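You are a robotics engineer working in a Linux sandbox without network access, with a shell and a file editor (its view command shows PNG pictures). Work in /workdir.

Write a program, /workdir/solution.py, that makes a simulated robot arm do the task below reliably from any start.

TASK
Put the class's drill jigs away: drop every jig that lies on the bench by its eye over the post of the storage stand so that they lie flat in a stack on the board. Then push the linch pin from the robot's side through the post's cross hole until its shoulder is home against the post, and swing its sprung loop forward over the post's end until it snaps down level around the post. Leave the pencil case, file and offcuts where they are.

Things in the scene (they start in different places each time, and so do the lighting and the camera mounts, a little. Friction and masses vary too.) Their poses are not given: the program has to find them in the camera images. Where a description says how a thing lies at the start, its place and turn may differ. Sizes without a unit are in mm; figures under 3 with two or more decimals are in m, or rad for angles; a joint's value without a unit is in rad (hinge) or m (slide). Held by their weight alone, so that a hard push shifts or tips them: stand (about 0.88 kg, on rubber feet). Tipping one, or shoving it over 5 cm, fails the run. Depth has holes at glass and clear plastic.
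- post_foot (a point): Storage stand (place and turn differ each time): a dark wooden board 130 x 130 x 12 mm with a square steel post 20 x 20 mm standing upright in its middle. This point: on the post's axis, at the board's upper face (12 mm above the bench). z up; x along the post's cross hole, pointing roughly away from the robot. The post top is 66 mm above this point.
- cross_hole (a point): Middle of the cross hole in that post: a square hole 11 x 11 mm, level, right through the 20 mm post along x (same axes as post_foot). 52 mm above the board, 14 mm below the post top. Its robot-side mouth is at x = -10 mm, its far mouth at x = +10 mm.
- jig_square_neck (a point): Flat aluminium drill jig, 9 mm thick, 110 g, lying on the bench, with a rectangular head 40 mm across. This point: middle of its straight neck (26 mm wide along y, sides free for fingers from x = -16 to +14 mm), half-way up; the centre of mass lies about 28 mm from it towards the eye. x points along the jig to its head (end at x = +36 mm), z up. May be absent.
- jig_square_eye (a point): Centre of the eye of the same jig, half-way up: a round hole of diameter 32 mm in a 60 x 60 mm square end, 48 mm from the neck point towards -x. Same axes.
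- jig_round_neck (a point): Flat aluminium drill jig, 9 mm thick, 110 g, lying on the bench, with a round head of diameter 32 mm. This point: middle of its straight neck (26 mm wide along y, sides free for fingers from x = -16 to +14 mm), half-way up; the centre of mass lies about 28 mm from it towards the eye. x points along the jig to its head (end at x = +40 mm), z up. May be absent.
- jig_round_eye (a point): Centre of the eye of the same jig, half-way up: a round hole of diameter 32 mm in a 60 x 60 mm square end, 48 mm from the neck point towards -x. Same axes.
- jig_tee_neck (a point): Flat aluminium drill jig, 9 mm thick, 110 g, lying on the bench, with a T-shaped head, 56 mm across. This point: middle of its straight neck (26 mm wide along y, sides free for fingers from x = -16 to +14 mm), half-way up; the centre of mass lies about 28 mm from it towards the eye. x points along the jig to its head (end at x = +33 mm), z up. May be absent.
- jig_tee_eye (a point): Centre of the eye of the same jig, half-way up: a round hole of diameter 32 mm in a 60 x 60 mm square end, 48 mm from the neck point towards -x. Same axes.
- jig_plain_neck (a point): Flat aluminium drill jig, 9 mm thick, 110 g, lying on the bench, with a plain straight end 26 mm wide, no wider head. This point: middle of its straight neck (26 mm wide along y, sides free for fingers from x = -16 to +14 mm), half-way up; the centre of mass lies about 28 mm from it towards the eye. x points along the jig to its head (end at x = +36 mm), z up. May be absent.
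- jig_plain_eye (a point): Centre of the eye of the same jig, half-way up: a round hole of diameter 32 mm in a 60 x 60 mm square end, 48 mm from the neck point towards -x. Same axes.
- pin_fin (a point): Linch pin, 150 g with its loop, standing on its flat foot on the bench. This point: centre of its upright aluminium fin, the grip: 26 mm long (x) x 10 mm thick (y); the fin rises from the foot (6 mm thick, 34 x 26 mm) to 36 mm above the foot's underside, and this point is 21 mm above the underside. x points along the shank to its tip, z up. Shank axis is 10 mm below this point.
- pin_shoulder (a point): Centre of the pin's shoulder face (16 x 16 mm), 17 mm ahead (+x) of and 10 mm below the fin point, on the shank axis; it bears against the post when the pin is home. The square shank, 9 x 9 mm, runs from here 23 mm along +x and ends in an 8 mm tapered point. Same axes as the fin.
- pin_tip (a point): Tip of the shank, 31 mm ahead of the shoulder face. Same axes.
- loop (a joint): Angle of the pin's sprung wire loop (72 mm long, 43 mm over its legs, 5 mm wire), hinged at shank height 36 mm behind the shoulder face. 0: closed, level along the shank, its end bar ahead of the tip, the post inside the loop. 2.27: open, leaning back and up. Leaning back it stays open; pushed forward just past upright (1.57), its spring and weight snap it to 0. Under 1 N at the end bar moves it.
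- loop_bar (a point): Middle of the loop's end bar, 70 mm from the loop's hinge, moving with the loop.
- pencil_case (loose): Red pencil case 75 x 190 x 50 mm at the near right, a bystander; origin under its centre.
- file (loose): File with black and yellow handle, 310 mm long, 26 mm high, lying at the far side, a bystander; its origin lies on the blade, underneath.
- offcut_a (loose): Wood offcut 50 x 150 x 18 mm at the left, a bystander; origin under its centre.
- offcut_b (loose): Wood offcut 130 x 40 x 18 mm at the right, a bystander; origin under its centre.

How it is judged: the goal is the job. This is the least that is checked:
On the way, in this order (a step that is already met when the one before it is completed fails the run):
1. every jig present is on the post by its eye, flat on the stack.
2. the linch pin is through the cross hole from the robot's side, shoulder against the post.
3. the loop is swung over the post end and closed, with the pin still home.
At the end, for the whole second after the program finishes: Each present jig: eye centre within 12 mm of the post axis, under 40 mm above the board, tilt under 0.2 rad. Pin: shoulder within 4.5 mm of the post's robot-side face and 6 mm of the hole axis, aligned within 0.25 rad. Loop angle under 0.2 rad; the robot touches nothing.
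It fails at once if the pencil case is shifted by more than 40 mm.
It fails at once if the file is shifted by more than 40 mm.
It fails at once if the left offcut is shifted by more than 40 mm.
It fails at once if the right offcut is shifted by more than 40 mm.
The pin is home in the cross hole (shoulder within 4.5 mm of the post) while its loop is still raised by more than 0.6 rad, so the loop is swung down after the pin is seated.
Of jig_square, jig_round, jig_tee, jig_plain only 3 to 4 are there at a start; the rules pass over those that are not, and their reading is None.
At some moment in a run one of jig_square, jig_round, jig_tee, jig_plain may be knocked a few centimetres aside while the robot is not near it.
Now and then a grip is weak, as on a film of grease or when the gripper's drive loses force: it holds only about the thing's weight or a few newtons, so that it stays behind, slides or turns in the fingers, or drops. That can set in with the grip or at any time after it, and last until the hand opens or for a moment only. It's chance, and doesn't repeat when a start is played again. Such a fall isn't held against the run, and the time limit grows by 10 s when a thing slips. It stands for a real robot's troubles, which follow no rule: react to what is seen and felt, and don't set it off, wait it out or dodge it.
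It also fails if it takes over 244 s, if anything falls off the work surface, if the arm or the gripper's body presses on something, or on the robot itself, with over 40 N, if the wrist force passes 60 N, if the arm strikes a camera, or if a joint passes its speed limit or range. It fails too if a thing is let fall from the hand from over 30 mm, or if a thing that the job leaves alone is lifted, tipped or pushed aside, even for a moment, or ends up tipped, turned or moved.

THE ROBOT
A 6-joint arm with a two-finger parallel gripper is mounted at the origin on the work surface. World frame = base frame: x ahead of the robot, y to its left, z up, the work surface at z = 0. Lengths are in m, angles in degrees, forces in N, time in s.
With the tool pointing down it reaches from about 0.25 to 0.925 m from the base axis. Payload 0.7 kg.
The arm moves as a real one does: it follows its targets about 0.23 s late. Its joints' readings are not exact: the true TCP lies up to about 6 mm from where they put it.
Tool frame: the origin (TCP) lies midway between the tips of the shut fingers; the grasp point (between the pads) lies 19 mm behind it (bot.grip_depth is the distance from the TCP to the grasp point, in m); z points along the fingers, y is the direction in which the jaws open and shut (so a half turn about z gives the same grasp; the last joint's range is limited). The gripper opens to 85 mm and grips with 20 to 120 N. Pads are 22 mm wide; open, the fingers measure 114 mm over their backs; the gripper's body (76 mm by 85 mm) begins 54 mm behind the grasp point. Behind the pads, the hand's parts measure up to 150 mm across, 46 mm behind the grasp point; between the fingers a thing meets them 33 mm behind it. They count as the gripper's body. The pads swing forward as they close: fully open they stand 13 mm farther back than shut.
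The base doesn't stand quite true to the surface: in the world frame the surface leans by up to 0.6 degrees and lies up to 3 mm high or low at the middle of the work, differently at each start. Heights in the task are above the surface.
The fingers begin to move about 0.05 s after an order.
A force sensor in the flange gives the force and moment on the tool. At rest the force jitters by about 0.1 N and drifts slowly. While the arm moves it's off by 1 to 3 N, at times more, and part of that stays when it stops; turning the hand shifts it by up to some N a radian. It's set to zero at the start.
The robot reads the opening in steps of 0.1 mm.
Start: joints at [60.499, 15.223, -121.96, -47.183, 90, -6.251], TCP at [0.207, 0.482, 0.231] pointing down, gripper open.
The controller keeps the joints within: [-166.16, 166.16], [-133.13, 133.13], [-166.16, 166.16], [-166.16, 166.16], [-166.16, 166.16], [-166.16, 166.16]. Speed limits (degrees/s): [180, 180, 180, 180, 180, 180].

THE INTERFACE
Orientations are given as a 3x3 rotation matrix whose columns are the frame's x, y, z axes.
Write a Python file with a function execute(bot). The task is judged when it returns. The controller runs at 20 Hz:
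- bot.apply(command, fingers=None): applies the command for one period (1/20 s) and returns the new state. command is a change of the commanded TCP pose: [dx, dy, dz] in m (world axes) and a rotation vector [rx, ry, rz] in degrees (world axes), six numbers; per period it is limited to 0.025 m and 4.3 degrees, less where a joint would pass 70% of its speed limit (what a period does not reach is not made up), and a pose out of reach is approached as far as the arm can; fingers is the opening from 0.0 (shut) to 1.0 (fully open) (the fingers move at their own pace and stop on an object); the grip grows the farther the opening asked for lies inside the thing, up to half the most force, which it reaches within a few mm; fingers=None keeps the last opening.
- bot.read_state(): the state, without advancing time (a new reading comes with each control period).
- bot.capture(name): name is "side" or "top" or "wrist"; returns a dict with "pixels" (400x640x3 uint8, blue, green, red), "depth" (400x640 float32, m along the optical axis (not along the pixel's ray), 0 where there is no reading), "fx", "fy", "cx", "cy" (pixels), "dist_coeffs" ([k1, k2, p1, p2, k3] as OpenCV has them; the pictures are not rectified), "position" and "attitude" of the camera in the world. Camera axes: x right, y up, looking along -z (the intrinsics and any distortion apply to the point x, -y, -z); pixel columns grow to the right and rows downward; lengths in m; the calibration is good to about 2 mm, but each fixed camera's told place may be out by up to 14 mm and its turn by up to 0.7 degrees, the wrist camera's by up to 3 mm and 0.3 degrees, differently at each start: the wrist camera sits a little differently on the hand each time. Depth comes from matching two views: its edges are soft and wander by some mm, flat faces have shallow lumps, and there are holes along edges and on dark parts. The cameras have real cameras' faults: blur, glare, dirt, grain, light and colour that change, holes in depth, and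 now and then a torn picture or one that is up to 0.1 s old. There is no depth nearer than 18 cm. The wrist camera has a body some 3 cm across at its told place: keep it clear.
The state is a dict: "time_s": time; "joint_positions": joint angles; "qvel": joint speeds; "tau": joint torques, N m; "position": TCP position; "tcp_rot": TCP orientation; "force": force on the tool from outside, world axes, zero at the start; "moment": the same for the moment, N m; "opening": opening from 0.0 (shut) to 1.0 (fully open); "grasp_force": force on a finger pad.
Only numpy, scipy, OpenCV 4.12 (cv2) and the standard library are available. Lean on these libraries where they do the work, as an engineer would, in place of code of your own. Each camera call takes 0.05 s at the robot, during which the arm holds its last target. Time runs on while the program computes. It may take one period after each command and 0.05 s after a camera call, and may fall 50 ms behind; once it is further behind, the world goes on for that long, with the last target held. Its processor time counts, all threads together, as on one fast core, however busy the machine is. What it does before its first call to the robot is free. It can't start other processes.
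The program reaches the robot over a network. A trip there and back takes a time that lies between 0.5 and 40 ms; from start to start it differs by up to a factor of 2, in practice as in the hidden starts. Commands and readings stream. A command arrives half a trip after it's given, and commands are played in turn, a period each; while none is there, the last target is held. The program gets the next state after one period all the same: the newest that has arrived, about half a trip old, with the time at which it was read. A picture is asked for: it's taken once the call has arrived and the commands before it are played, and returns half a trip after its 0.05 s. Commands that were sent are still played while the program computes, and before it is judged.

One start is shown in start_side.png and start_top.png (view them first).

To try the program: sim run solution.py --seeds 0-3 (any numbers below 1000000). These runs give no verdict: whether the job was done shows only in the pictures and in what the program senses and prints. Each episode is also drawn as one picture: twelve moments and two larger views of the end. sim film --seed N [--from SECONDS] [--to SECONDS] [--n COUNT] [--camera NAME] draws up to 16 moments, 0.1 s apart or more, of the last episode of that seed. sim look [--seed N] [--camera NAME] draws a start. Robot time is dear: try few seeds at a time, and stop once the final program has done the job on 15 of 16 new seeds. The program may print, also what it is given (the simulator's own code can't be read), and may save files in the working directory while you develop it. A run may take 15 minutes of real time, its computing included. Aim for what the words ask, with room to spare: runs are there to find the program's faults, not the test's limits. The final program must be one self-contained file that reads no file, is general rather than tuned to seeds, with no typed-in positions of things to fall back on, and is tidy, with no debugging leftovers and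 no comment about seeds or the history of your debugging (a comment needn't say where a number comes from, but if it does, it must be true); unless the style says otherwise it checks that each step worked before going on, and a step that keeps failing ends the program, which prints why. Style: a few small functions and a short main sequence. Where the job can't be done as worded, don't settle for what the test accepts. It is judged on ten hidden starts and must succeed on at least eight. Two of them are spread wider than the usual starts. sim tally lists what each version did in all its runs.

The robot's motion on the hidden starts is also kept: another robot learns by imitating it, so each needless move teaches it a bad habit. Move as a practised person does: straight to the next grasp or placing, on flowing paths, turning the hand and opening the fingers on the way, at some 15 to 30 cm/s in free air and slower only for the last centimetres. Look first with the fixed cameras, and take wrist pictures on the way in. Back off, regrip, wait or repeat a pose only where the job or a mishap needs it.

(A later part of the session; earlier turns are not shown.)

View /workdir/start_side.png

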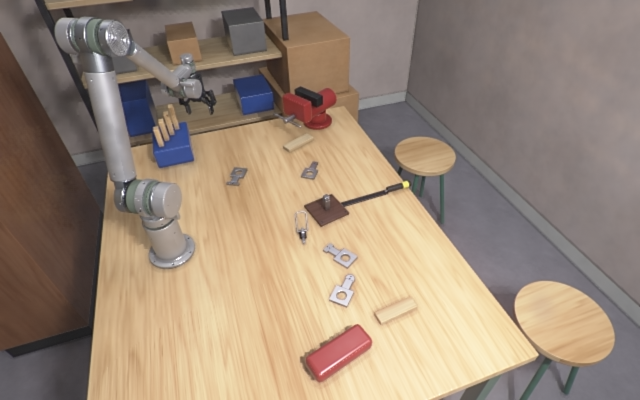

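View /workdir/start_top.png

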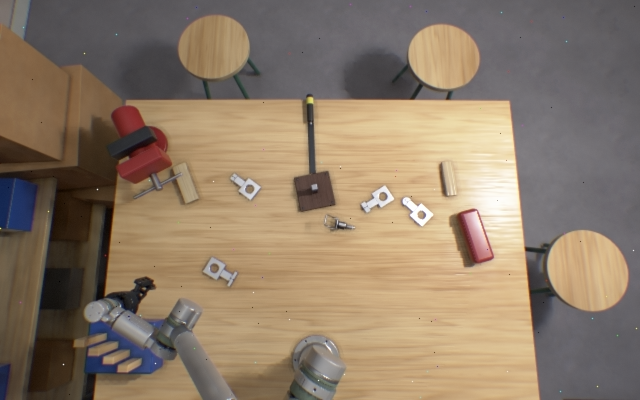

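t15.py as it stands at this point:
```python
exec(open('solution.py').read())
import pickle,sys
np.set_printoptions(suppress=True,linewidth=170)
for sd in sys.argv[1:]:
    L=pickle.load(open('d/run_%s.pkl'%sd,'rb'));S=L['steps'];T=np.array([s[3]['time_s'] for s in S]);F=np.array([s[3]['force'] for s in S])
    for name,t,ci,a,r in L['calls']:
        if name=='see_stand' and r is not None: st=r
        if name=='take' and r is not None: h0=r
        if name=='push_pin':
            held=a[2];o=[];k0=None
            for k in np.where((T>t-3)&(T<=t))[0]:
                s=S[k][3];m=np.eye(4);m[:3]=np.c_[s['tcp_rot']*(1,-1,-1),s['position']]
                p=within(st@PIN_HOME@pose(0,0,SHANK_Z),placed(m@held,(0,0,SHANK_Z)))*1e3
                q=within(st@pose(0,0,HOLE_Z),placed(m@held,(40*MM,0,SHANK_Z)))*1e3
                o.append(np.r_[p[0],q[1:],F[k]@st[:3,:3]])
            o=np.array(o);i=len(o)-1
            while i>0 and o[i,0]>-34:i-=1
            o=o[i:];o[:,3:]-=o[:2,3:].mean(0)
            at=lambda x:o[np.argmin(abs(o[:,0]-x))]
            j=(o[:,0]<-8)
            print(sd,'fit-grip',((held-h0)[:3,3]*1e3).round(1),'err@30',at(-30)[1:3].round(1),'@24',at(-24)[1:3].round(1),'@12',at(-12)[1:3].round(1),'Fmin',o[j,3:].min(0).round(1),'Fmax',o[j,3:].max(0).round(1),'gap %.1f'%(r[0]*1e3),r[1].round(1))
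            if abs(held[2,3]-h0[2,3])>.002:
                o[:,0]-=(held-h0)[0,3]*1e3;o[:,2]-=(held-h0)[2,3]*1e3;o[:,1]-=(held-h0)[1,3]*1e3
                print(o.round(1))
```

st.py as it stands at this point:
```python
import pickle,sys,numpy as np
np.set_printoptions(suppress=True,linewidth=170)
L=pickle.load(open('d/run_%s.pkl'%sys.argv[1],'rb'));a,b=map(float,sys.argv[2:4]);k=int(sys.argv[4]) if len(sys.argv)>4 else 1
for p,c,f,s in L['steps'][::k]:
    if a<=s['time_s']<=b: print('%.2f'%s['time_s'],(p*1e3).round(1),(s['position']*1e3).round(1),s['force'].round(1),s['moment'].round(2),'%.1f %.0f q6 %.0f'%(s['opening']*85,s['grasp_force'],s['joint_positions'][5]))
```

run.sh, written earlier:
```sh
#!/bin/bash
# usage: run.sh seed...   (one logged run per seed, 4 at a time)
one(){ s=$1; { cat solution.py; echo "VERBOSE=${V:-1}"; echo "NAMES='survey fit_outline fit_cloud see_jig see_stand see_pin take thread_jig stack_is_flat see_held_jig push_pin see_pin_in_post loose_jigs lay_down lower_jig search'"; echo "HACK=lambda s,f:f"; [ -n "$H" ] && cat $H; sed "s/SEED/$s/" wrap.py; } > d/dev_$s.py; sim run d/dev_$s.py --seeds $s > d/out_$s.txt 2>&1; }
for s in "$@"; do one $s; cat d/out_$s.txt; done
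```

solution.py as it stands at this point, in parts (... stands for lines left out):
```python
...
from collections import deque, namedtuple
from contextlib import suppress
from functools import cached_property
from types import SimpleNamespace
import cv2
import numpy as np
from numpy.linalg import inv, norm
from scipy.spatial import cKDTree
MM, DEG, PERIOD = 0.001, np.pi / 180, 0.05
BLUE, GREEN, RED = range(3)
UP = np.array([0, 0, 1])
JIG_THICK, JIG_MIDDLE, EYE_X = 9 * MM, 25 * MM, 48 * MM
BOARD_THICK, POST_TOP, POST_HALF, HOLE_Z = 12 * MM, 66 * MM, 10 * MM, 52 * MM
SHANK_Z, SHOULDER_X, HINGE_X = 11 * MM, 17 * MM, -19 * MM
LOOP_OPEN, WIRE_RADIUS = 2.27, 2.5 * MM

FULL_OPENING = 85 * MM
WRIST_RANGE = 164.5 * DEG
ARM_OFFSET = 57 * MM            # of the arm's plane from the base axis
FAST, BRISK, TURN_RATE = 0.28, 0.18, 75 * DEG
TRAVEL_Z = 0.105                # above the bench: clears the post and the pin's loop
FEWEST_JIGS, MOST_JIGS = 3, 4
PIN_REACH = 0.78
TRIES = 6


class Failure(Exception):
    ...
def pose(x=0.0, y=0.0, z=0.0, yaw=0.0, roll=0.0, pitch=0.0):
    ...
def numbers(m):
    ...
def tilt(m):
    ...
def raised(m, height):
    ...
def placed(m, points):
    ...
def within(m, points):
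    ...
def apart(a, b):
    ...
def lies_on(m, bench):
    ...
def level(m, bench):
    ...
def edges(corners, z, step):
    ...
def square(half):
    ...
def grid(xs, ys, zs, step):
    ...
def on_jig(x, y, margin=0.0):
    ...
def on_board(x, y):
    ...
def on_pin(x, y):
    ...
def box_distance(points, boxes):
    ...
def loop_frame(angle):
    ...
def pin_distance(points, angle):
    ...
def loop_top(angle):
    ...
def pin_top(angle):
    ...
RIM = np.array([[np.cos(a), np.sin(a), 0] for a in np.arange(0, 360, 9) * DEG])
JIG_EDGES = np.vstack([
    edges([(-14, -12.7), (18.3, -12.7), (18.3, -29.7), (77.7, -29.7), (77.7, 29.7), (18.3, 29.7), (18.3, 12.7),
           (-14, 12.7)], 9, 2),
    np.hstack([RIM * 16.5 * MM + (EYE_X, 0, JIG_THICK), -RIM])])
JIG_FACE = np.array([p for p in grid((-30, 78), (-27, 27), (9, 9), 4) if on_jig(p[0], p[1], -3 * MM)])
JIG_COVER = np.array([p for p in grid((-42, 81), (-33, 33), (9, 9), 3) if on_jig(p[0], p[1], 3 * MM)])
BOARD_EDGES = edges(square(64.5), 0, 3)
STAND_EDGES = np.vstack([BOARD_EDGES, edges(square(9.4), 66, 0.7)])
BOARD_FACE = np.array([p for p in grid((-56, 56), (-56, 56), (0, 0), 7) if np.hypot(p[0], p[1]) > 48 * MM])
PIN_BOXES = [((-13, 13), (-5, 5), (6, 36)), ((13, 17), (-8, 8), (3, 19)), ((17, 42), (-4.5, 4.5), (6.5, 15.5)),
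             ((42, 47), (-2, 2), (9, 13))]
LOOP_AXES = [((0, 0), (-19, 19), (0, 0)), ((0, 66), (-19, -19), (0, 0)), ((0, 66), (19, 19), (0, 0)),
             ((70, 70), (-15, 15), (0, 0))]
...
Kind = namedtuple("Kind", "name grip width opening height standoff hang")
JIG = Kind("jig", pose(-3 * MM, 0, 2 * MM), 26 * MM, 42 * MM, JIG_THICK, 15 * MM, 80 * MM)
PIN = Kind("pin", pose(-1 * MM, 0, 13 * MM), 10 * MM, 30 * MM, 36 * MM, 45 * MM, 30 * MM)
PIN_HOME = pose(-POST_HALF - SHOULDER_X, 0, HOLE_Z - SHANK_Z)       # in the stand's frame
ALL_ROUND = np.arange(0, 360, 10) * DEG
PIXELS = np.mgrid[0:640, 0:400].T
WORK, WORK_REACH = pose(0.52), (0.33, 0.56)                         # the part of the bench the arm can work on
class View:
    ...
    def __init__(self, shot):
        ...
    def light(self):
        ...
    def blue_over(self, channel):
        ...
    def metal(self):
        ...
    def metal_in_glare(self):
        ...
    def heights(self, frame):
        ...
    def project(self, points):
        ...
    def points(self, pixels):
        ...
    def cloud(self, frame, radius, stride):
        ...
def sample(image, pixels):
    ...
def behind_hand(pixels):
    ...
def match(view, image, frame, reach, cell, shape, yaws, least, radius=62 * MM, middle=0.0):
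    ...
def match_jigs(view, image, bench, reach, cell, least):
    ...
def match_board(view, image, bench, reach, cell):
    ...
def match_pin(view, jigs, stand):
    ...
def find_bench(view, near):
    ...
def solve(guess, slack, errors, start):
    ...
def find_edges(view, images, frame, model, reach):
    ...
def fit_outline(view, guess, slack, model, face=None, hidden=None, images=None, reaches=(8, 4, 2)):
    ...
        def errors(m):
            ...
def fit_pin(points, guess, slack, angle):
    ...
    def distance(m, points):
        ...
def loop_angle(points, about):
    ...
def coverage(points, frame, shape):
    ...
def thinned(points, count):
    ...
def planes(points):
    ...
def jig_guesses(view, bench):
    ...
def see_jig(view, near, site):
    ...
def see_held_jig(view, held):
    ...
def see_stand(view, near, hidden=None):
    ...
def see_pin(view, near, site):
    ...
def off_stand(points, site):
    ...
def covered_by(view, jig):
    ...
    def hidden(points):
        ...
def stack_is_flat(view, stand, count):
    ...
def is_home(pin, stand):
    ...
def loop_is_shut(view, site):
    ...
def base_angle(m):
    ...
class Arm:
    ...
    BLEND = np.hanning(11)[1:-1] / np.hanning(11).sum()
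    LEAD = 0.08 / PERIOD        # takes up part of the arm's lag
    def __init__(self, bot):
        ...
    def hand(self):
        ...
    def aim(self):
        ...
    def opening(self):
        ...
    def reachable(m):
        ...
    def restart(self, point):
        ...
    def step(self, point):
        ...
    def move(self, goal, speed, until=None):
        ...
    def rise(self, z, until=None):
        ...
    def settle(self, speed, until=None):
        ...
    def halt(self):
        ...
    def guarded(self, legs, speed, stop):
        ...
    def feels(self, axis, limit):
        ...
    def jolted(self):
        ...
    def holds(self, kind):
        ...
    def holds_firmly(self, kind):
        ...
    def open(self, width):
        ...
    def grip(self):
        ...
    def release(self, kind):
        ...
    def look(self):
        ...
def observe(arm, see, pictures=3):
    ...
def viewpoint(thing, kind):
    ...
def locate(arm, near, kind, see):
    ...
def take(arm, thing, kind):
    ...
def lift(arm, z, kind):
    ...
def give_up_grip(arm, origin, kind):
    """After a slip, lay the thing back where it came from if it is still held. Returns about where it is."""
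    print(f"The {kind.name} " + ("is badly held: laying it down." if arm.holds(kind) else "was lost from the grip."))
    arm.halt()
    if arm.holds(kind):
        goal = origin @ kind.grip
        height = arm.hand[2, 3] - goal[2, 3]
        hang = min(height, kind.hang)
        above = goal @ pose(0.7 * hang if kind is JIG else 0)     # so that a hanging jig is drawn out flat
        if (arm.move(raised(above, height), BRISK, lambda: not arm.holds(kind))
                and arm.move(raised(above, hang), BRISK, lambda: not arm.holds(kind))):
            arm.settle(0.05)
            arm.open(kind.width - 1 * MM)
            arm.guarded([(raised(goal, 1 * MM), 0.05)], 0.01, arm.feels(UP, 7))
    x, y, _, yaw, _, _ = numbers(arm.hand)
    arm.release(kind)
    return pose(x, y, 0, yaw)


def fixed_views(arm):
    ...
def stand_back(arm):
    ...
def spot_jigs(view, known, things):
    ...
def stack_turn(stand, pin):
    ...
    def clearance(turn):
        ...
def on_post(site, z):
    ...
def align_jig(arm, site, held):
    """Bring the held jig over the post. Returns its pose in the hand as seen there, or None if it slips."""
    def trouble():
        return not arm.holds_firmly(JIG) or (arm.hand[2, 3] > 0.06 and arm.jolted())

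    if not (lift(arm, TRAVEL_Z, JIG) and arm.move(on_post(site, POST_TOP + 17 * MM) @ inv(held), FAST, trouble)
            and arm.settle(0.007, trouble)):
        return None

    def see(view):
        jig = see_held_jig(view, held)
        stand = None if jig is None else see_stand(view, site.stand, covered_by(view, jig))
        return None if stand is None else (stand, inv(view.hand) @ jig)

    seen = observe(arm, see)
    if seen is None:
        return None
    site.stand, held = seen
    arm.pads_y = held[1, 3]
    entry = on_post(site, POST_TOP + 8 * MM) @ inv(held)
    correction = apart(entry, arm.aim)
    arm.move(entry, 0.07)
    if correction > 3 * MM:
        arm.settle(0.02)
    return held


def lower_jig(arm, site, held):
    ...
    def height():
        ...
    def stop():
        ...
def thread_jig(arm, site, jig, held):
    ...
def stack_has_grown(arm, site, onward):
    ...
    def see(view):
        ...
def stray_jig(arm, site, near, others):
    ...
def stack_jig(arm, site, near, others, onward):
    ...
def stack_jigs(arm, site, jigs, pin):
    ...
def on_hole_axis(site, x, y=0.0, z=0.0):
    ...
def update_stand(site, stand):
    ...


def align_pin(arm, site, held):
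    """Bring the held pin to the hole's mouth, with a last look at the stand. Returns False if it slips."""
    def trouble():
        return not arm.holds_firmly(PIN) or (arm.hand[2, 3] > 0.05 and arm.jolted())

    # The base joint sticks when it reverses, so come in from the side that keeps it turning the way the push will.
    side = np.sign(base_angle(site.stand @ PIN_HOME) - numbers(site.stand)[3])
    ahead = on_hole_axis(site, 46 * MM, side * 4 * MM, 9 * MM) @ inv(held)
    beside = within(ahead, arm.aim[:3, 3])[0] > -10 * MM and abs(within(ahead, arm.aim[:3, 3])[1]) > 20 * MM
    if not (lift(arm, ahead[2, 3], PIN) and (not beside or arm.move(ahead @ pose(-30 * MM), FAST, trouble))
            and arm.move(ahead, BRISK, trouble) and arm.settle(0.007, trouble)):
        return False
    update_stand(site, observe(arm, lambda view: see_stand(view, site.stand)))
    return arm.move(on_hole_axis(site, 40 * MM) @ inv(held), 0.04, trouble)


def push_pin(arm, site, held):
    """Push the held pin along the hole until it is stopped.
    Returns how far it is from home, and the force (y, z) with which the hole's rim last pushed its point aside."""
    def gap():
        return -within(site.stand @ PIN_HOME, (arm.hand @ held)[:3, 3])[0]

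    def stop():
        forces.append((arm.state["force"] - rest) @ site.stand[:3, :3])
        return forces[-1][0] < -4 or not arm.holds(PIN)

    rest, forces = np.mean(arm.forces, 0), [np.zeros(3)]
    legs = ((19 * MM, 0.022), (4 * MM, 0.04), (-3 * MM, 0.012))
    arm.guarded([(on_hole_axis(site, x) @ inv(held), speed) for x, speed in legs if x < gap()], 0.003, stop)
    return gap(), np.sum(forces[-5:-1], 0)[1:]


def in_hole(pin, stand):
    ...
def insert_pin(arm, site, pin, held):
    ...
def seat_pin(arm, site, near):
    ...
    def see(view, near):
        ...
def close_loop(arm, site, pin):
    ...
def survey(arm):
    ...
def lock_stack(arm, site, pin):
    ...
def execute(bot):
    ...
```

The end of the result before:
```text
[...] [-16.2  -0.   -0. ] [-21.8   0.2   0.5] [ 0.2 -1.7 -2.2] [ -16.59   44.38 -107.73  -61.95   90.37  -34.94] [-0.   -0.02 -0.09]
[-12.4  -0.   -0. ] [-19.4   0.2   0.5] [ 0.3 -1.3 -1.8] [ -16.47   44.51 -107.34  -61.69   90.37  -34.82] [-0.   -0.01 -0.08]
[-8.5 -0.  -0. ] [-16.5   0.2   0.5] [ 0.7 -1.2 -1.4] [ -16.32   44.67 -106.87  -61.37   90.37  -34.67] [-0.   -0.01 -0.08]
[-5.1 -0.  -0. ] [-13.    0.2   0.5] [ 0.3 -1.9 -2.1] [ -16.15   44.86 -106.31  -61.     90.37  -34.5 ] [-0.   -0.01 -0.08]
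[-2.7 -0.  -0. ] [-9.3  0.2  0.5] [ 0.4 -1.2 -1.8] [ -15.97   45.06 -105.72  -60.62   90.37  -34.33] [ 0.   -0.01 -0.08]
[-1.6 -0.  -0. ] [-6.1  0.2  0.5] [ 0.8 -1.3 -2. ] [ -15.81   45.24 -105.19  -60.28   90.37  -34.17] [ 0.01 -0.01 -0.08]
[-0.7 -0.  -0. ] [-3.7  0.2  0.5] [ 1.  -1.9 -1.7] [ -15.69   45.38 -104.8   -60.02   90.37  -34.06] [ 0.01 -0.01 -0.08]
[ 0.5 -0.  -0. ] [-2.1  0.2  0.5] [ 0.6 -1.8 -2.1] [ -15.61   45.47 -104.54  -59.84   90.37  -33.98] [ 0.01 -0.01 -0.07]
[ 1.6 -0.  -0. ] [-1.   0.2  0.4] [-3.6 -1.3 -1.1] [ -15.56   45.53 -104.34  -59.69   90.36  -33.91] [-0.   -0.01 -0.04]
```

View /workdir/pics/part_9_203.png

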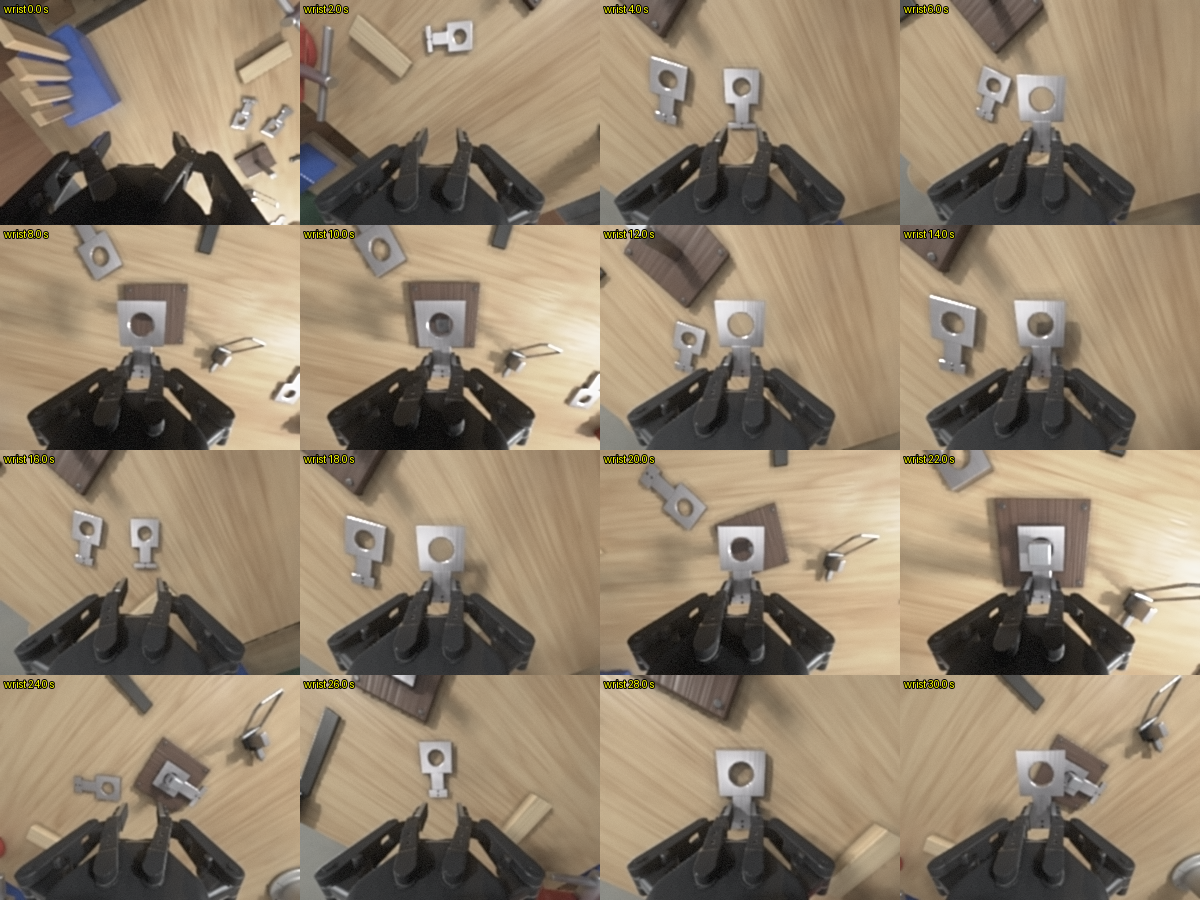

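```bash
cd /workdir && python3 - <<'E'
exec(open('ed.py').read())
cut('    # The base joint sticks','    update_stand(site, observe','''    # Joints stick when they reverse, so start where base and shoulder set off the way they turn in the push.
    home = on_hole_axis(site, 0)
    y = np.copysign(4 * MM, base_angle(home) - numbers(home)[3])
    z = 9 * MM if apart(home, pose()) > SHOULDER_REVERSAL else -2 * MM
    ahead, start = (on_hole_axis(site, 46 * MM, y, height) @ inv(held) for height in (9 * MM, z))
    beside = within(ahead, arm.aim[:3, 3])[0] > -10 * MM and abs(within(ahead, arm.aim[:3, 3])[1]) > 20 * MM
    if not (lift(arm, ahead[2, 3], PIN) and (not beside or arm.move(ahead @ pose(-30 * MM), FAST, trouble))
            and arm.move(ahead, BRISK, trouble) and arm.move(start, 0.05, trouble) and arm.settle(0.007, trouble)):
        return False
''')
rep('''FAST, BRISK''','''SHOULDER_REVERSAL = 0.455       # reaching out at the hole's height, the shoulder turns back until about here
FAST, BRISK''')
rep('''[np.zeros(3)]
''','''[np.zeros(3)] * 10
''')
rep("np.sum(forces[-5:-1], 0)[1:]","np.sum(forces[-4:] - np.mean(forces[-10:-4], 0), 0)[1:]")
rep('''    print(f"The {kind.name} " + ("is badly''','''    def trouble():
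        return not arm.holds(kind) or arm.jolted()

    print(f"The {kind.name} " + ("is badly''')
rep('''        if (arm.move(raised(above, height), BRISK, lambda: not arm.holds(kind))
                and arm.move(raised(above, hang), BRISK, lambda: not arm.holds(kind))):
''','''        arm.forces.clear()
        if arm.move(raised(above, height), BRISK, trouble) and arm.move(raised(above, hang), 0.1, trouble):
''')
rep('''            arm.guarded([(raised(goal, 1 * MM), 0.05)], 0.01, arm.feels(UP, 7))
''','''            arm.guarded([(raised(goal, 1 * MM), 0.05)], 0.01, arm.feels(UP, 7))
        else:
            arm.halt()
''')
save()
E
sed -n '/^def give_up_grip/,/^def fixed_views/p' solution.py
python3 - <<E
import pickle
L=pickle.load(open('d/run_200.pkl','rb'));c=L['caps'][17];print(c['position'],c['s']['position']);import numpy as np;d=c['depth'][60:230,250:390];print(np.percentile(d[d>0],[0,5,50,95]))
E
```

```text
def give_up_grip(arm, origin, kind):
    """After a slip, lay the thing back where it came from if it is still held. Returns about where it is."""
    def trouble():
        return not arm.holds(kind) or arm.jolted()

    print(f"The {kind.name} " + ("is badly held: laying it down." if arm.holds(kind) else "was lost from the grip."))
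    arm.halt()
    if arm.holds(kind):
        goal = origin @ kind.grip
        height = arm.hand[2, 3] - goal[2, 3]
        hang = min(height, kind.hang)
        above = goal @ pose(0.7 * hang if kind is JIG else 0)     # so that a hanging jig is drawn out flat
        arm.forces.clear()
        if arm.move(raised(above, height), BRISK, trouble) and arm.move(raised(above, hang), 0.1, trouble):
            arm.settle(0.05)
            arm.open(kind.width - 1 * MM)
            arm.guarded([(raised(goal, 1 * MM), 0.05)], 0.01, arm.feels(UP, 7))
        else:
            arm.halt()
    x, y, _, yaw, _, _ = numbers(arm.hand)
    arm.release(kind)
    return pose(x, y, 0, yaw)


def fixed_views(arm):
[ 0.47246537 -0.0453388   0.21525488] [ 0.39551085 -0.05975128  0.07313131]
[0.18000013 0.18134436 0.19652534 0.23537927]
```

```bash
cd /workdir && python3 - <<'E'
exec(open('ed.py').read())
rep('''    def trouble():
        return not arm.holds(kind) or arm.jolted()

''','')
cut('''        arm.forces.clear()''','''    x, y, _, yaw, _, _ = numbers(arm.hand)
    arm.release''','''        if arm.move(raised(above, height), BRISK, lambda: not arm.holds(kind)):
            arm.guarded([(raised(above, hang), 0.1)], 0.05, arm.feels(UP, 7))
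            arm.open(kind.width - 1 * MM)
            arm.guarded([(raised(goal, 1 * MM), 0.05)], 0.01, arm.feels(UP, 7))
''')
cut('    # Joints stick when','def push_pin(','''    home = on_hole_axis(site, 0)
    y = np.copysign(4 * MM, base_angle(home) - numbers(home)[3])
    ahead = on_hole_axis(site, 46 * MM, y, 9 * MM) @ inv(held)
    beside = within(ahead, arm.aim[:3, 3])[0] > -10 * MM and abs(within(ahead, arm.aim[:3, 3])[1]) > 20 * MM
    if not (lift(arm, ahead[2, 3], PIN) and (not beside or arm.move(ahead @ pose(-30 * MM), FAST, trouble))
            and arm.move(ahead, BRISK, trouble) and arm.settle(0.007, trouble)):
        return False
    update_stand(site, observe(arm, lambda view: see_stand(view, site.stand)))
    if apart(home, pose()) < SHOULDER_REVERSAL:
        arm.guarded([(on_hole_axis(site, 46 * MM, y, -2 * MM) @ inv(held), 0.05)], 0.015, trouble)
    return arm.move(on_hole_axis(site, 40 * MM) @ inv(held), 0.04, trouble)


''')
rep('''    """Bring the held pin to the hole's mouth, with a last look at the stand. Returns False if it slips."""''',
'''    """Bring the held pin to the hole's mouth, with a last look at the stand. Returns False if it slips.
    Joints stick when they reverse, so it comes from where base and shoulder already turn as they do in the push."""''')
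save()
E
V=0 ./run.sh 200 203 | grep -v "c[0-9]* \(see_jig\|stack_is\|is_home\|cover\)"; python3 t15.py 200 203| grep fit-grip; python3 st.py 203 7.6 10.5
```

```text
seed 200: ran (73.18 s, 0.44 s of it while the program computed)
  peaks (forces smoothed over 0.04 s; joint_speed as a share of its limit): {'wrist_N': 16.92, 'joint_speed': 0.59}
  printed:
      0.34 c2 survey ([456.0, -44.0, 12.0, 20.0, -0.0, 0.0], ([531.0, 256.0, 0.0, 0.0, -0.0, 0.0], [552.5, -356.6, 0.0, 20.0, -0.0, 0.0], [379.2, 404.1, 0.0, -140.0, -0.0, 0.0], [368.5, -348.6, 0.0, 20.0, -0.0, 0.0]), [447.7, 112.0, 0.0, -30.0, -0.0, 0.0]) 221ms
      9.06 c4 take [4.3, 0.0, -3.5, 0.0, -0.0, 0.0] 31ms
     12.53 c5 see_held_jig [408.7, -57.4, 94.4, 10.7, 0.8, -0.5] 16ms
     12.57 c5 see_stand [463.1, -30.3, 8.6, 19.1, 0.1, 0.2] 47ms
     13.97 c5 lower_jig False 15ms
    The jig caught on the post.
    The jig is badly held: laying it down.
     19.68 c5 give_up_grip [386.3, 415.5, 0.0, -123.2, -0.0, 0.0] 119ms
     19.68 c5 thread_jig [386.3, 415.5, 0.0, -123.2, -0.0, 0.0] 305ms
     22.38 c6 take [4.2, 2.2, -3.4, 0.0, -0.0, 0.0] 35ms
     25.70 c7 see_held_jig [415.6, -45.6, 92.1, 18.9, 1.7, -0.7] 18ms
     25.75 c7 see_stand [463.6, -30.4, 8.8, 19.3, 0.1, 0.2] 47ms
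     27.35 c7 lower_jig True 32ms
     27.50 c7 thread_jig [418.3, -46.2, 8.9, 19.3, 0.1, 0.2] 192ms
     31.37 c9 take [2.2, 2.6, -3.3, 0.0, -0.0, 0.0] 35ms
    The jig is badly held: laying it down.
     36.12 c9 give_up_grip [536.2, 268.0, 0.0, 5.0, -0.0, 0.0] 79ms
     36.12 c9 thread_jig [536.2, 268.0, 0.0, 5.0, -0.0, 0.0] 103ms
     38.88 c10 take [2.3, 2.6, -3.3, 0.0, -0.0, 0.0] 34ms
     41.38 c11 see_held_jig [421.2, -45.8, 91.0, 19.0, 1.7, -0.5] 18ms
     41.38 c11 see_stand [463.2, -30.5, 8.5, 18.5, 0.1, 0.2] 47ms
     42.93 c11 lower_jig True 35ms
     43.08 c11 thread_jig [417.8, -45.7, 17.7, 18.5, 0.1, 0.2] 177ms
     46.91 c13 take [2.6, 2.5, -3.2, 0.0, -0.0, 0.0] 32ms
     49.33 c14 see_held_jig [419.9, -45.8, 92.0, 18.0, 1.4, -1.1] 20ms
     49.33 c14 see_stand [463.5, -30.2, 8.6, 18.7, 0.1, 0.2] 48ms
     50.77 c14 lower_jig True 31ms
     50.92 c14 thread_jig [418.1, -45.7, 26.8, 18.7, 0.1, 0.2] 174ms
     54.74 c16 take [2.4, 2.5, -3.3, 0.0, -0.0, 0.0] 34ms
     57.21 c17 see_held_jig [421.0, -45.7, 91.9, 18.4, 1.9, -0.8] 18ms
     57.21 c17 see_stand [463.5, -30.1, 8.8, 18.9, 0.1, 0.2] 48ms
     58.56 c17 lower_jig True 27ms
     58.71 c17 thread_jig [418.2, -45.7, 35.9, 18.9, 0.1, 0.2] 163ms
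     60.58 c19 see_pin [456.2, 126.4, -3.6, -22.1, -0.2, 0.1] 91ms
     62.43 c19 take [0.5, 2.4, -13.9, 0.0, -0.0, 0.0] 41ms
     64.49 c20 see_stand [463.6, -29.9, 8.5, 18.8, 0.2, 0.2] 49ms
     67.44 c20 push_pin (0.00, .) 46ms
     67.99 c20 insert_pin [436.9, -39.1, 49.5, 18.8, 0.2, 0.2] 191ms
     68.80 c21 see_stand [463.0, -29.5, 9.0, 18.9, 0.2, 0.2] 40ms
     68.86 c21 see_pin [437.6, -42.4, 47.3, 22.0, 1.0, -4.1] 70ms
     71.82 c22 see_stand [463.3, -30.0, 9.2, 18.7, 0.1, 0.2] 49ms
     71.88 c22 loop_is_shut True 107ms
    Done: 4 jigs stacked, pin home, loop shut.
seed 200 drawn, picture: /workdir/pics/film_65_200.png
1 run
seed 203: ran (80.98 s, 0.5 s of it while the program computed)
  peaks (forces smoothed over 0.04 s; joint_speed as a share of its limit): {'wrist_N': 21.91, 'joint_speed': 0.49}
  printed:
      0.37 c2 survey ([516.0, 92.0, 12.0, 15.0, -0.0, 0.0], ([457.0, -324.0, 0.0, 180.0, -0.0, 0.0], [635.2, 248.1, 0.0, -140.0, -0.0, 0.0], [520.5, 333.7, 0.0, -120.0, -0.0, 0.0], [584.1, -348.8, 0.0, -130.0, -0.0, 0.0]), [465.2, -85.3, 0.0, 170.0, -0.0, 0.0]) 337ms
      4.98 c3 take [4.0, 0.0, -3.3, 0.0, -0.0, 0.0] 37ms
      8.09 c4 see_held_jig [468.1, 80.5, 93.8, 13.8, 0.3, -1.5] 22ms
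      8.14 c4 see_stand [520.5, 71.0, 7.0, 15.0, -0.3, 0.4] 57ms
      9.64 c4 lower_jig False 16ms
    The jig caught on the post.
    The jig is badly held: laying it down.
     14.79 c4 give_up_grip [529.7, 317.6, 0.0, -122.1, -0.0, 0.0] 112ms
     14.79 c4 thread_jig [529.7, 317.6, 0.0, -122.1, -0.0, 0.0] 321ms
     17.55 c5 take [4.0, 1.2, -3.3, 0.0, -0.0, 0.0] 36ms
     20.67 c6 see_held_jig [473.0, 58.9, 89.7, 14.5, 0.5, -0.7] 23ms
     20.67 c6 see_stand [519.9, 69.5, 7.3, 15.8, -0.3, 0.4] 54ms
     22.27 c6 lower_jig True 37ms
     22.42 c6 thread_jig [473.7, 56.5, 7.6, 15.8, -0.3, 0.4] 209ms
     27.18 c8 take [3.7, 1.2, -3.1, 0.0, -0.0, 0.0] 35ms
     30.55 c9 see_held_jig [474.2, 56.6, 91.2, 15.4, 0.6, -1.0] 18ms
     30.55 c9 see_stand [519.8, 69.6, 7.2, 15.3, -0.3, 0.4] 56ms
     32.10 c9 lower_jig True 29ms
     32.25 c9 thread_jig [473.6, 57.0, 16.5, 15.3, -0.3, 0.4] 201ms
     37.62 c11 take [3.7, 1.2, -3.2, 0.0, -0.0, 0.0] 36ms
    The jig is badly held: laying it down.
     45.27 c11 give_up_grip [416.2, -347.6, 0.0, -175.8, -0.0, 0.0] 116ms
     45.27 c11 thread_jig [416.2, -347.6, 0.0, -175.8, -0.0, 0.0] 174ms
     47.98 c12 take [3.8, 1.2, -3.4, 0.0, -0.0, 0.0] 34ms
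     51.99 c13 see_held_jig [472.9, 56.2, 91.6, 15.2, 0.9, 0.3] 20ms
     51.99 c13 see_stand [519.5, 69.9, 6.8, 15.5, -0.3, 0.4] 50ms
     53.44 c13 lower_jig True 32ms
     53.59 c13 thread_jig [473.4, 57.1, 25.1, 15.5, -0.3, 0.4] 212ms
     58.22 c15 take [3.4, 1.2, -3.3, 0.0, -0.0, 0.0] 34ms
     61.62 c16 see_held_jig [474.1, 56.6, 91.2, 15.4, 0.5, -0.7] 15ms
     61.62 c16 see_stand [520.0, 69.2, 7.1, 15.3, -0.3, 0.4] 40ms
     62.98 c16 lower_jig True 31ms
     63.12 c16 thread_jig [473.9, 56.7, 34.5, 15.3, -0.3, 0.4] 181ms
     66.80 c18 see_pin [465.1, -108.3, -3.6, 173.8, -0.2, 0.5] 88ms
     68.65 c18 take [0.8, 1.2, -13.7, 0.0, -0.0, 0.0] 41ms
     72.56 c19 see_stand [519.6, 69.3, 6.4, 15.5, -0.3, 0.4] 47ms
     75.11 c19 push_pin (-0.00, .) 51ms
     75.66 c19 insert_pin [494.6, 62.4, 47.7, 15.5, -0.3, 0.4] 213ms
     76.47 c20 see_stand [519.7, 69.4, 7.3, 15.3, -0.3, 0.4] 59ms
     76.55 c20 see_pin [493.9, 60.5, 45.5, 13.8, -1.1, -4.0] 96ms
     79.57 c21 see_stand [519.6, 69.3, 7.3, 15.4, -0.3, 0.4] 50ms
     79.62 c21 loop_is_shut True 105ms
    Done: 4 jigs stacked, pin home, loop shut.
seed 203 drawn, picture: /workdir/pics/film_66_203.png
1 run
200 fit-grip [0. 0. 0.] err@30 [0.4 0.4] @24 [0.2 0.5] @12 [0.1 0.6] Fmin [-0.2 -1.4 -0.4] Fmax [0.7 0.2 0.2] gap 1.4 [-4.8  1.3]
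203 fit-grip [0. 0. 0.] err@30 [0.2 0.9] @24 [0.2 0.6] @12 [0.2 0.6] Fmin [-0.3 -0.3 -0.4] Fmax [0.5 0.8 0.4] gap -0.7 [0.7 8.7]
7.63 [465.9  79.   98.3] [471.8 104.1  98. ] [-0.1  3.  -1.7] [-0.11  0.02  0.01] 23.8 63 q6 6
7.68 [465.4  77.   98.2] [470.1  98.   97.8] [-0.4  3.2  0. ] [-0.12  0.02  0.03] 23.8 63 q6 1
7.73 [465.2  76.5  98.2] [468.6  92.3  97.6] [-0.7  2.5 -0.2] [-0.14  0.03  0.01] 23.8 63 q6 -2
7.78 [465.4  77.   98.2] [467.2  87.4  97.5] [-0.8  2.  -1.4] [-0.13  0.02  0.02] 23.8 63 q6 -6
7.83 [465.6  77.8  98.3] [466.2  83.6  97.4] [-1.5  2.3 -1.1] [-0.14  0.01  0.01] 23.8 63 q6 -8
7.88 [465.7  78.3  98.3] [465.4  81.   97.3] [-1.1  2.1 -0.9] [-0.13 -0.    0.01] 23.8 63 q6 -10
7.93 [465.8  78.5  98.3] [465.   79.4  97.3] [-0.4  2.3 -1.4] [-0.11  0.01  0.01] 23.8 63 q6 -11
7.98 [465.8  78.5  98.3] [464.8  78.7  97.4] [-0.6  2.5 -1.6] [-0.11  0.01  0.01] 23.8 63 q6 -12
8.03 [465.8  78.5  98.3] [465.   78.5  97.6] [-0.5  2.6 -1.7] [-0.1   0.02  0.  ] 23.8 63 q6 -12
8.19 [465.8  78.4  98.2] [465.5  78.7  98.3] [-0.5  2.2 -1.5] [-0.07  0.   -0.01] 23.8 63 q6 -12
8.24 [466.   77.9  97.9] [465.6  78.7  98.4] [-0.5  2.2 -1.4] [-0.09  0.02  0.01] 23.8 63 q6 -12
8.29 [466.3  76.7  97.2] [465.7  78.7  98.5] [-0.7  2.4 -1.3] [-0.09 -0.    0.02] 23.8 63 q6 -12
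8.34 [466.8  74.9  96.1] [465.7  78.7  98.5] [-0.9  2.5 -1.2] [-0.08  0.01  0.01] 23.8 63 q6 -12
8.39 [467.5  72.4  94.6] [465.7  78.5  98.5] [-0.9  2.6 -1.3] [-0.08  0.01  0.  ] 23.8 63 q6 -12
8.44 [468.3  69.5  92.9] [465.8  77.9  98.5] [-0.8  2.5 -0.8] [-0.06 -0.01  0.01] 23.8 63 q6 -13
8.49 [469.1  66.5  91.1] [466.   76.9  98.5] [-0.9  2.8 -1.1] [-0.07 -0.   -0.  ] 23.8 63 q6 -13
8.54 [469.9  63.6  89.3] [466.   75.4  98.2] [-1.   3.1 -0.4] [-0.04  0.04  0.03] 23.8 63 q6 -13
8.59 [470.7  60.9  87.7] [466.1  73.3  97.2] [-0.8  2.7 -0.7] [-0.07  0.03  0.01] 23.8 63 q6 -13
8.64 [471.3  58.8  86.4] [467.   70.8  95.7] [-0.8  2.2 -0.5] [-0.05  0.    0.02] 23.8 63 q6 -14
8.69 [471.7  57.2  85.5] [468.1  68.2  94. ] [-0.4  2.5 -0.6] [-0.08 -0.02  0.02] 23.8 63 q6 -14
8.74 [471.9  56.4  85. ] [469.1  65.5  92.1] [-0.7  2.3 -1.6] [-0.08 -0.01  0.01] 23.8 63 q6 -14
8.79 [472.   56.2  84.9] [469.9  63.1  90.4] [-1.1  2.2 -1.4] [-0.09 -0.04  0.  ] 23.8 63 q6 -15
8.84 [471.9  56.4  85. ] [470.5  61.1  88.8] [-1.5  2.4 -1.3] [-0.08 -0.04  0.01] 23.8 63 q6 -15
8.89 [471.8  56.7  85.2] [471.   59.5  87.6] [-1.3  2.4 -1. ] [-0.08 -0.03  0.02] 23.8 63 q6 -15
8.94 [471.8  57.   85.3] [471.3  58.4  86.8] [-1.   2.6 -1.1] [-0.1  -0.02  0.01] 23.8 63 q6 -15
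8.99 [471.7  57.   85.4] [471.5  57.8  86.3] [-1.   2.4 -1.1] [-0.09 -0.04  0.02] 23.8 63 q6 -15
9.04 [471.7  57.   85.3] [471.7  57.5  86.1] [-1.   2.4 -1. ] [-0.07 -0.05  0.  ] 23.8 63 q6 -15
9.09 [471.7  57.   84.9] [471.7  57.4  86. ] [-1.   2.2 -0.9] [-0.07 -0.02  0.04] 23.8 63 q6 -15
9.14 [471.7  57.   84. ] [471.8  57.4  86. ] [-1.   2.6 -0.9] [-0.07 -0.03  0.02] 23.8 63 q6 -16
9.19 [471.7  57.   82.7] [471.8  57.4  85.9] [-1.2  2.1 -1.2] [-0.06 -0.04  0.03] 23.8 63 q6 -16
9.24 [471.7  57.   80.8] [471.7  57.3  85.6] [-1.   2.5 -1. ] [-0.08 -0.02  0.01] 23.8 63 q6 -16
9.29 [471.7  57.   78.7] [471.4  57.3  84.9] [-1.   2.2 -1.2] [-0.06 -0.02  0.01] 23.8 63 q6 -16
9.34 [471.7  57.   76.4] [471.4  57.3  83.9] [-0.6  2.3 -0.9] [-0.06 -0.02  0.02] 23.8 63 q6 -16
9.39 [471.7  57.   74.1] [471.9  57.3  83. ] [-1.1  2.6 -0.5] [-0.07 -0.04  0.  ] 23.8 63 q6 -16
9.44 [471.7  57.   71.4] [472.4  57.3  81.7] [-1.2  2.5  0. ] [-0.05 -0.03  0.02] 23.8 63 q6 -16
9.49 [471.6  56.9  68.2] [473.   57.3  80.1] [-0.9  2.5 -0.1] [-0.05 -0.02  0.01] 23.8 63 q6 -16
9.54 [471.6  56.9  64.1] [473.5  57.3  78.2] [-0.9  2.5 -0.9] [-0.05 -0.03  0.03] 23.8 63 q6 -16
9.59 [471.6  56.9  59.3] [474.4  57.3  76.4] [-2.9  2.3  5.7] [-0.07  0.07  0.02] 23.8 64 q6 -16
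9.64 [474.4  57.3  76.4] [475.3  57.3  74.6] [-10.    2.1  17.6] [-0.09  1.07  0.07] 23.8 65 q6 -16
9.69 [474.4  57.3  76.7] [475.8  57.2  72.4] [-11.4   1.   21.6] [-0.29  0.93  0.14] 23.8 66 q6 -16
9.74 [474.4  57.3  78.2] [475.7  57.2  71.3] [-9.2  3.7 20.7] [0.18 0.76 0.16] 23.8 66 q6 -16
9.79 [474.4  57.3  81.2] [475.5  57.3  71.7] [-4.1  4.8 19. ] [ 0.39 -0.1   0.16] 23.8 66 q6 -16
9.84 [474.4  57.3  86.2] [475.1  57.2  72.6] [-2.   3.8 12.8] [ 0.24 -0.25  0.1 ] 23.8 65 q6 -16
9.89 [474.3  57.3  91.9] [474.5  57.2  73.7] [-0.4  2.4  5.7] [-0.07 -0.36  0.03] 23.8 64 q6 -16
9.94 [474.5  57.2  73.7] [473.4  57.2  75.1] [-0.5  2.1 -0.7] [-0.13 -0.08  0.01] 23.8 64 q6 -16
9.99 [474.6  57.4  73.8] [472.1  57.2  77.2] [-1.4  1.9 -2. ] [-0.08  0.03  0.02] 23.8 63 q6 -16
10.04 [474.7  58.6  73.8] [472.7  57.2  79. ] [-0.5  2.3  0.4] [-0.09 -0.05  0.01] 23.8 63 q6 -16
10.09 [475.   61.   73.8] [473.   57.2  78.9] [-0.9  2.1 -1.6] [-0.05 -0.02  0.01] 23.8 63 q6 -16
10.14 [475.4  65.   73.8] [473.8  57.2  78.6] [-0.9  2.  -1.2] [-0.08 -0.03  0.03] 23.8 63 q6 -15
10.19 [476.1  70.3  73.9] [474.2  57.2  77.6] [-1.   2.5 -1.3] [-0.06 -0.03  0.03] 23.8 63 q6 -15
10.24 [476.8  76.5  73.9] [474.5  57.5  76.5] [-0.9  1.5 -1.4] [-0.1  -0.03  0.02] 23.8 63 q6 -13
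10.29 [477.5  82.9  74. ] [474.9  59.1  75.8] [-1.6  1.3 -0.6] [-0.11 -0.03  0.03] 23.8 64 q6 -12
10.34 [478.3  89.2  74.1] [475.6  62.   75.6] [-0.9  1.   1.1] [-0.14 -0.01  0.  ] 23.8 64 q6 -9
10.39 [479.   95.1  74.1] [476.6  66.1  75.6] [-1.   0.8  0.2] [-0.14 -0.01  0.  ] 23.8 64 q6 -6
10.44 [479.6 100.9  74.2] [477.6  71.   75.7] [-1.6  1.8 -0.3] [-0.08  0.    0.01] 23.8 63 q6 -2
10.49 [480.3 106.6  74.2] [478.6  76.5  75.9] [-0.2  2.6 -1. ] [-0.08 -0.01  0.02] 23.8 63 q6 2
```

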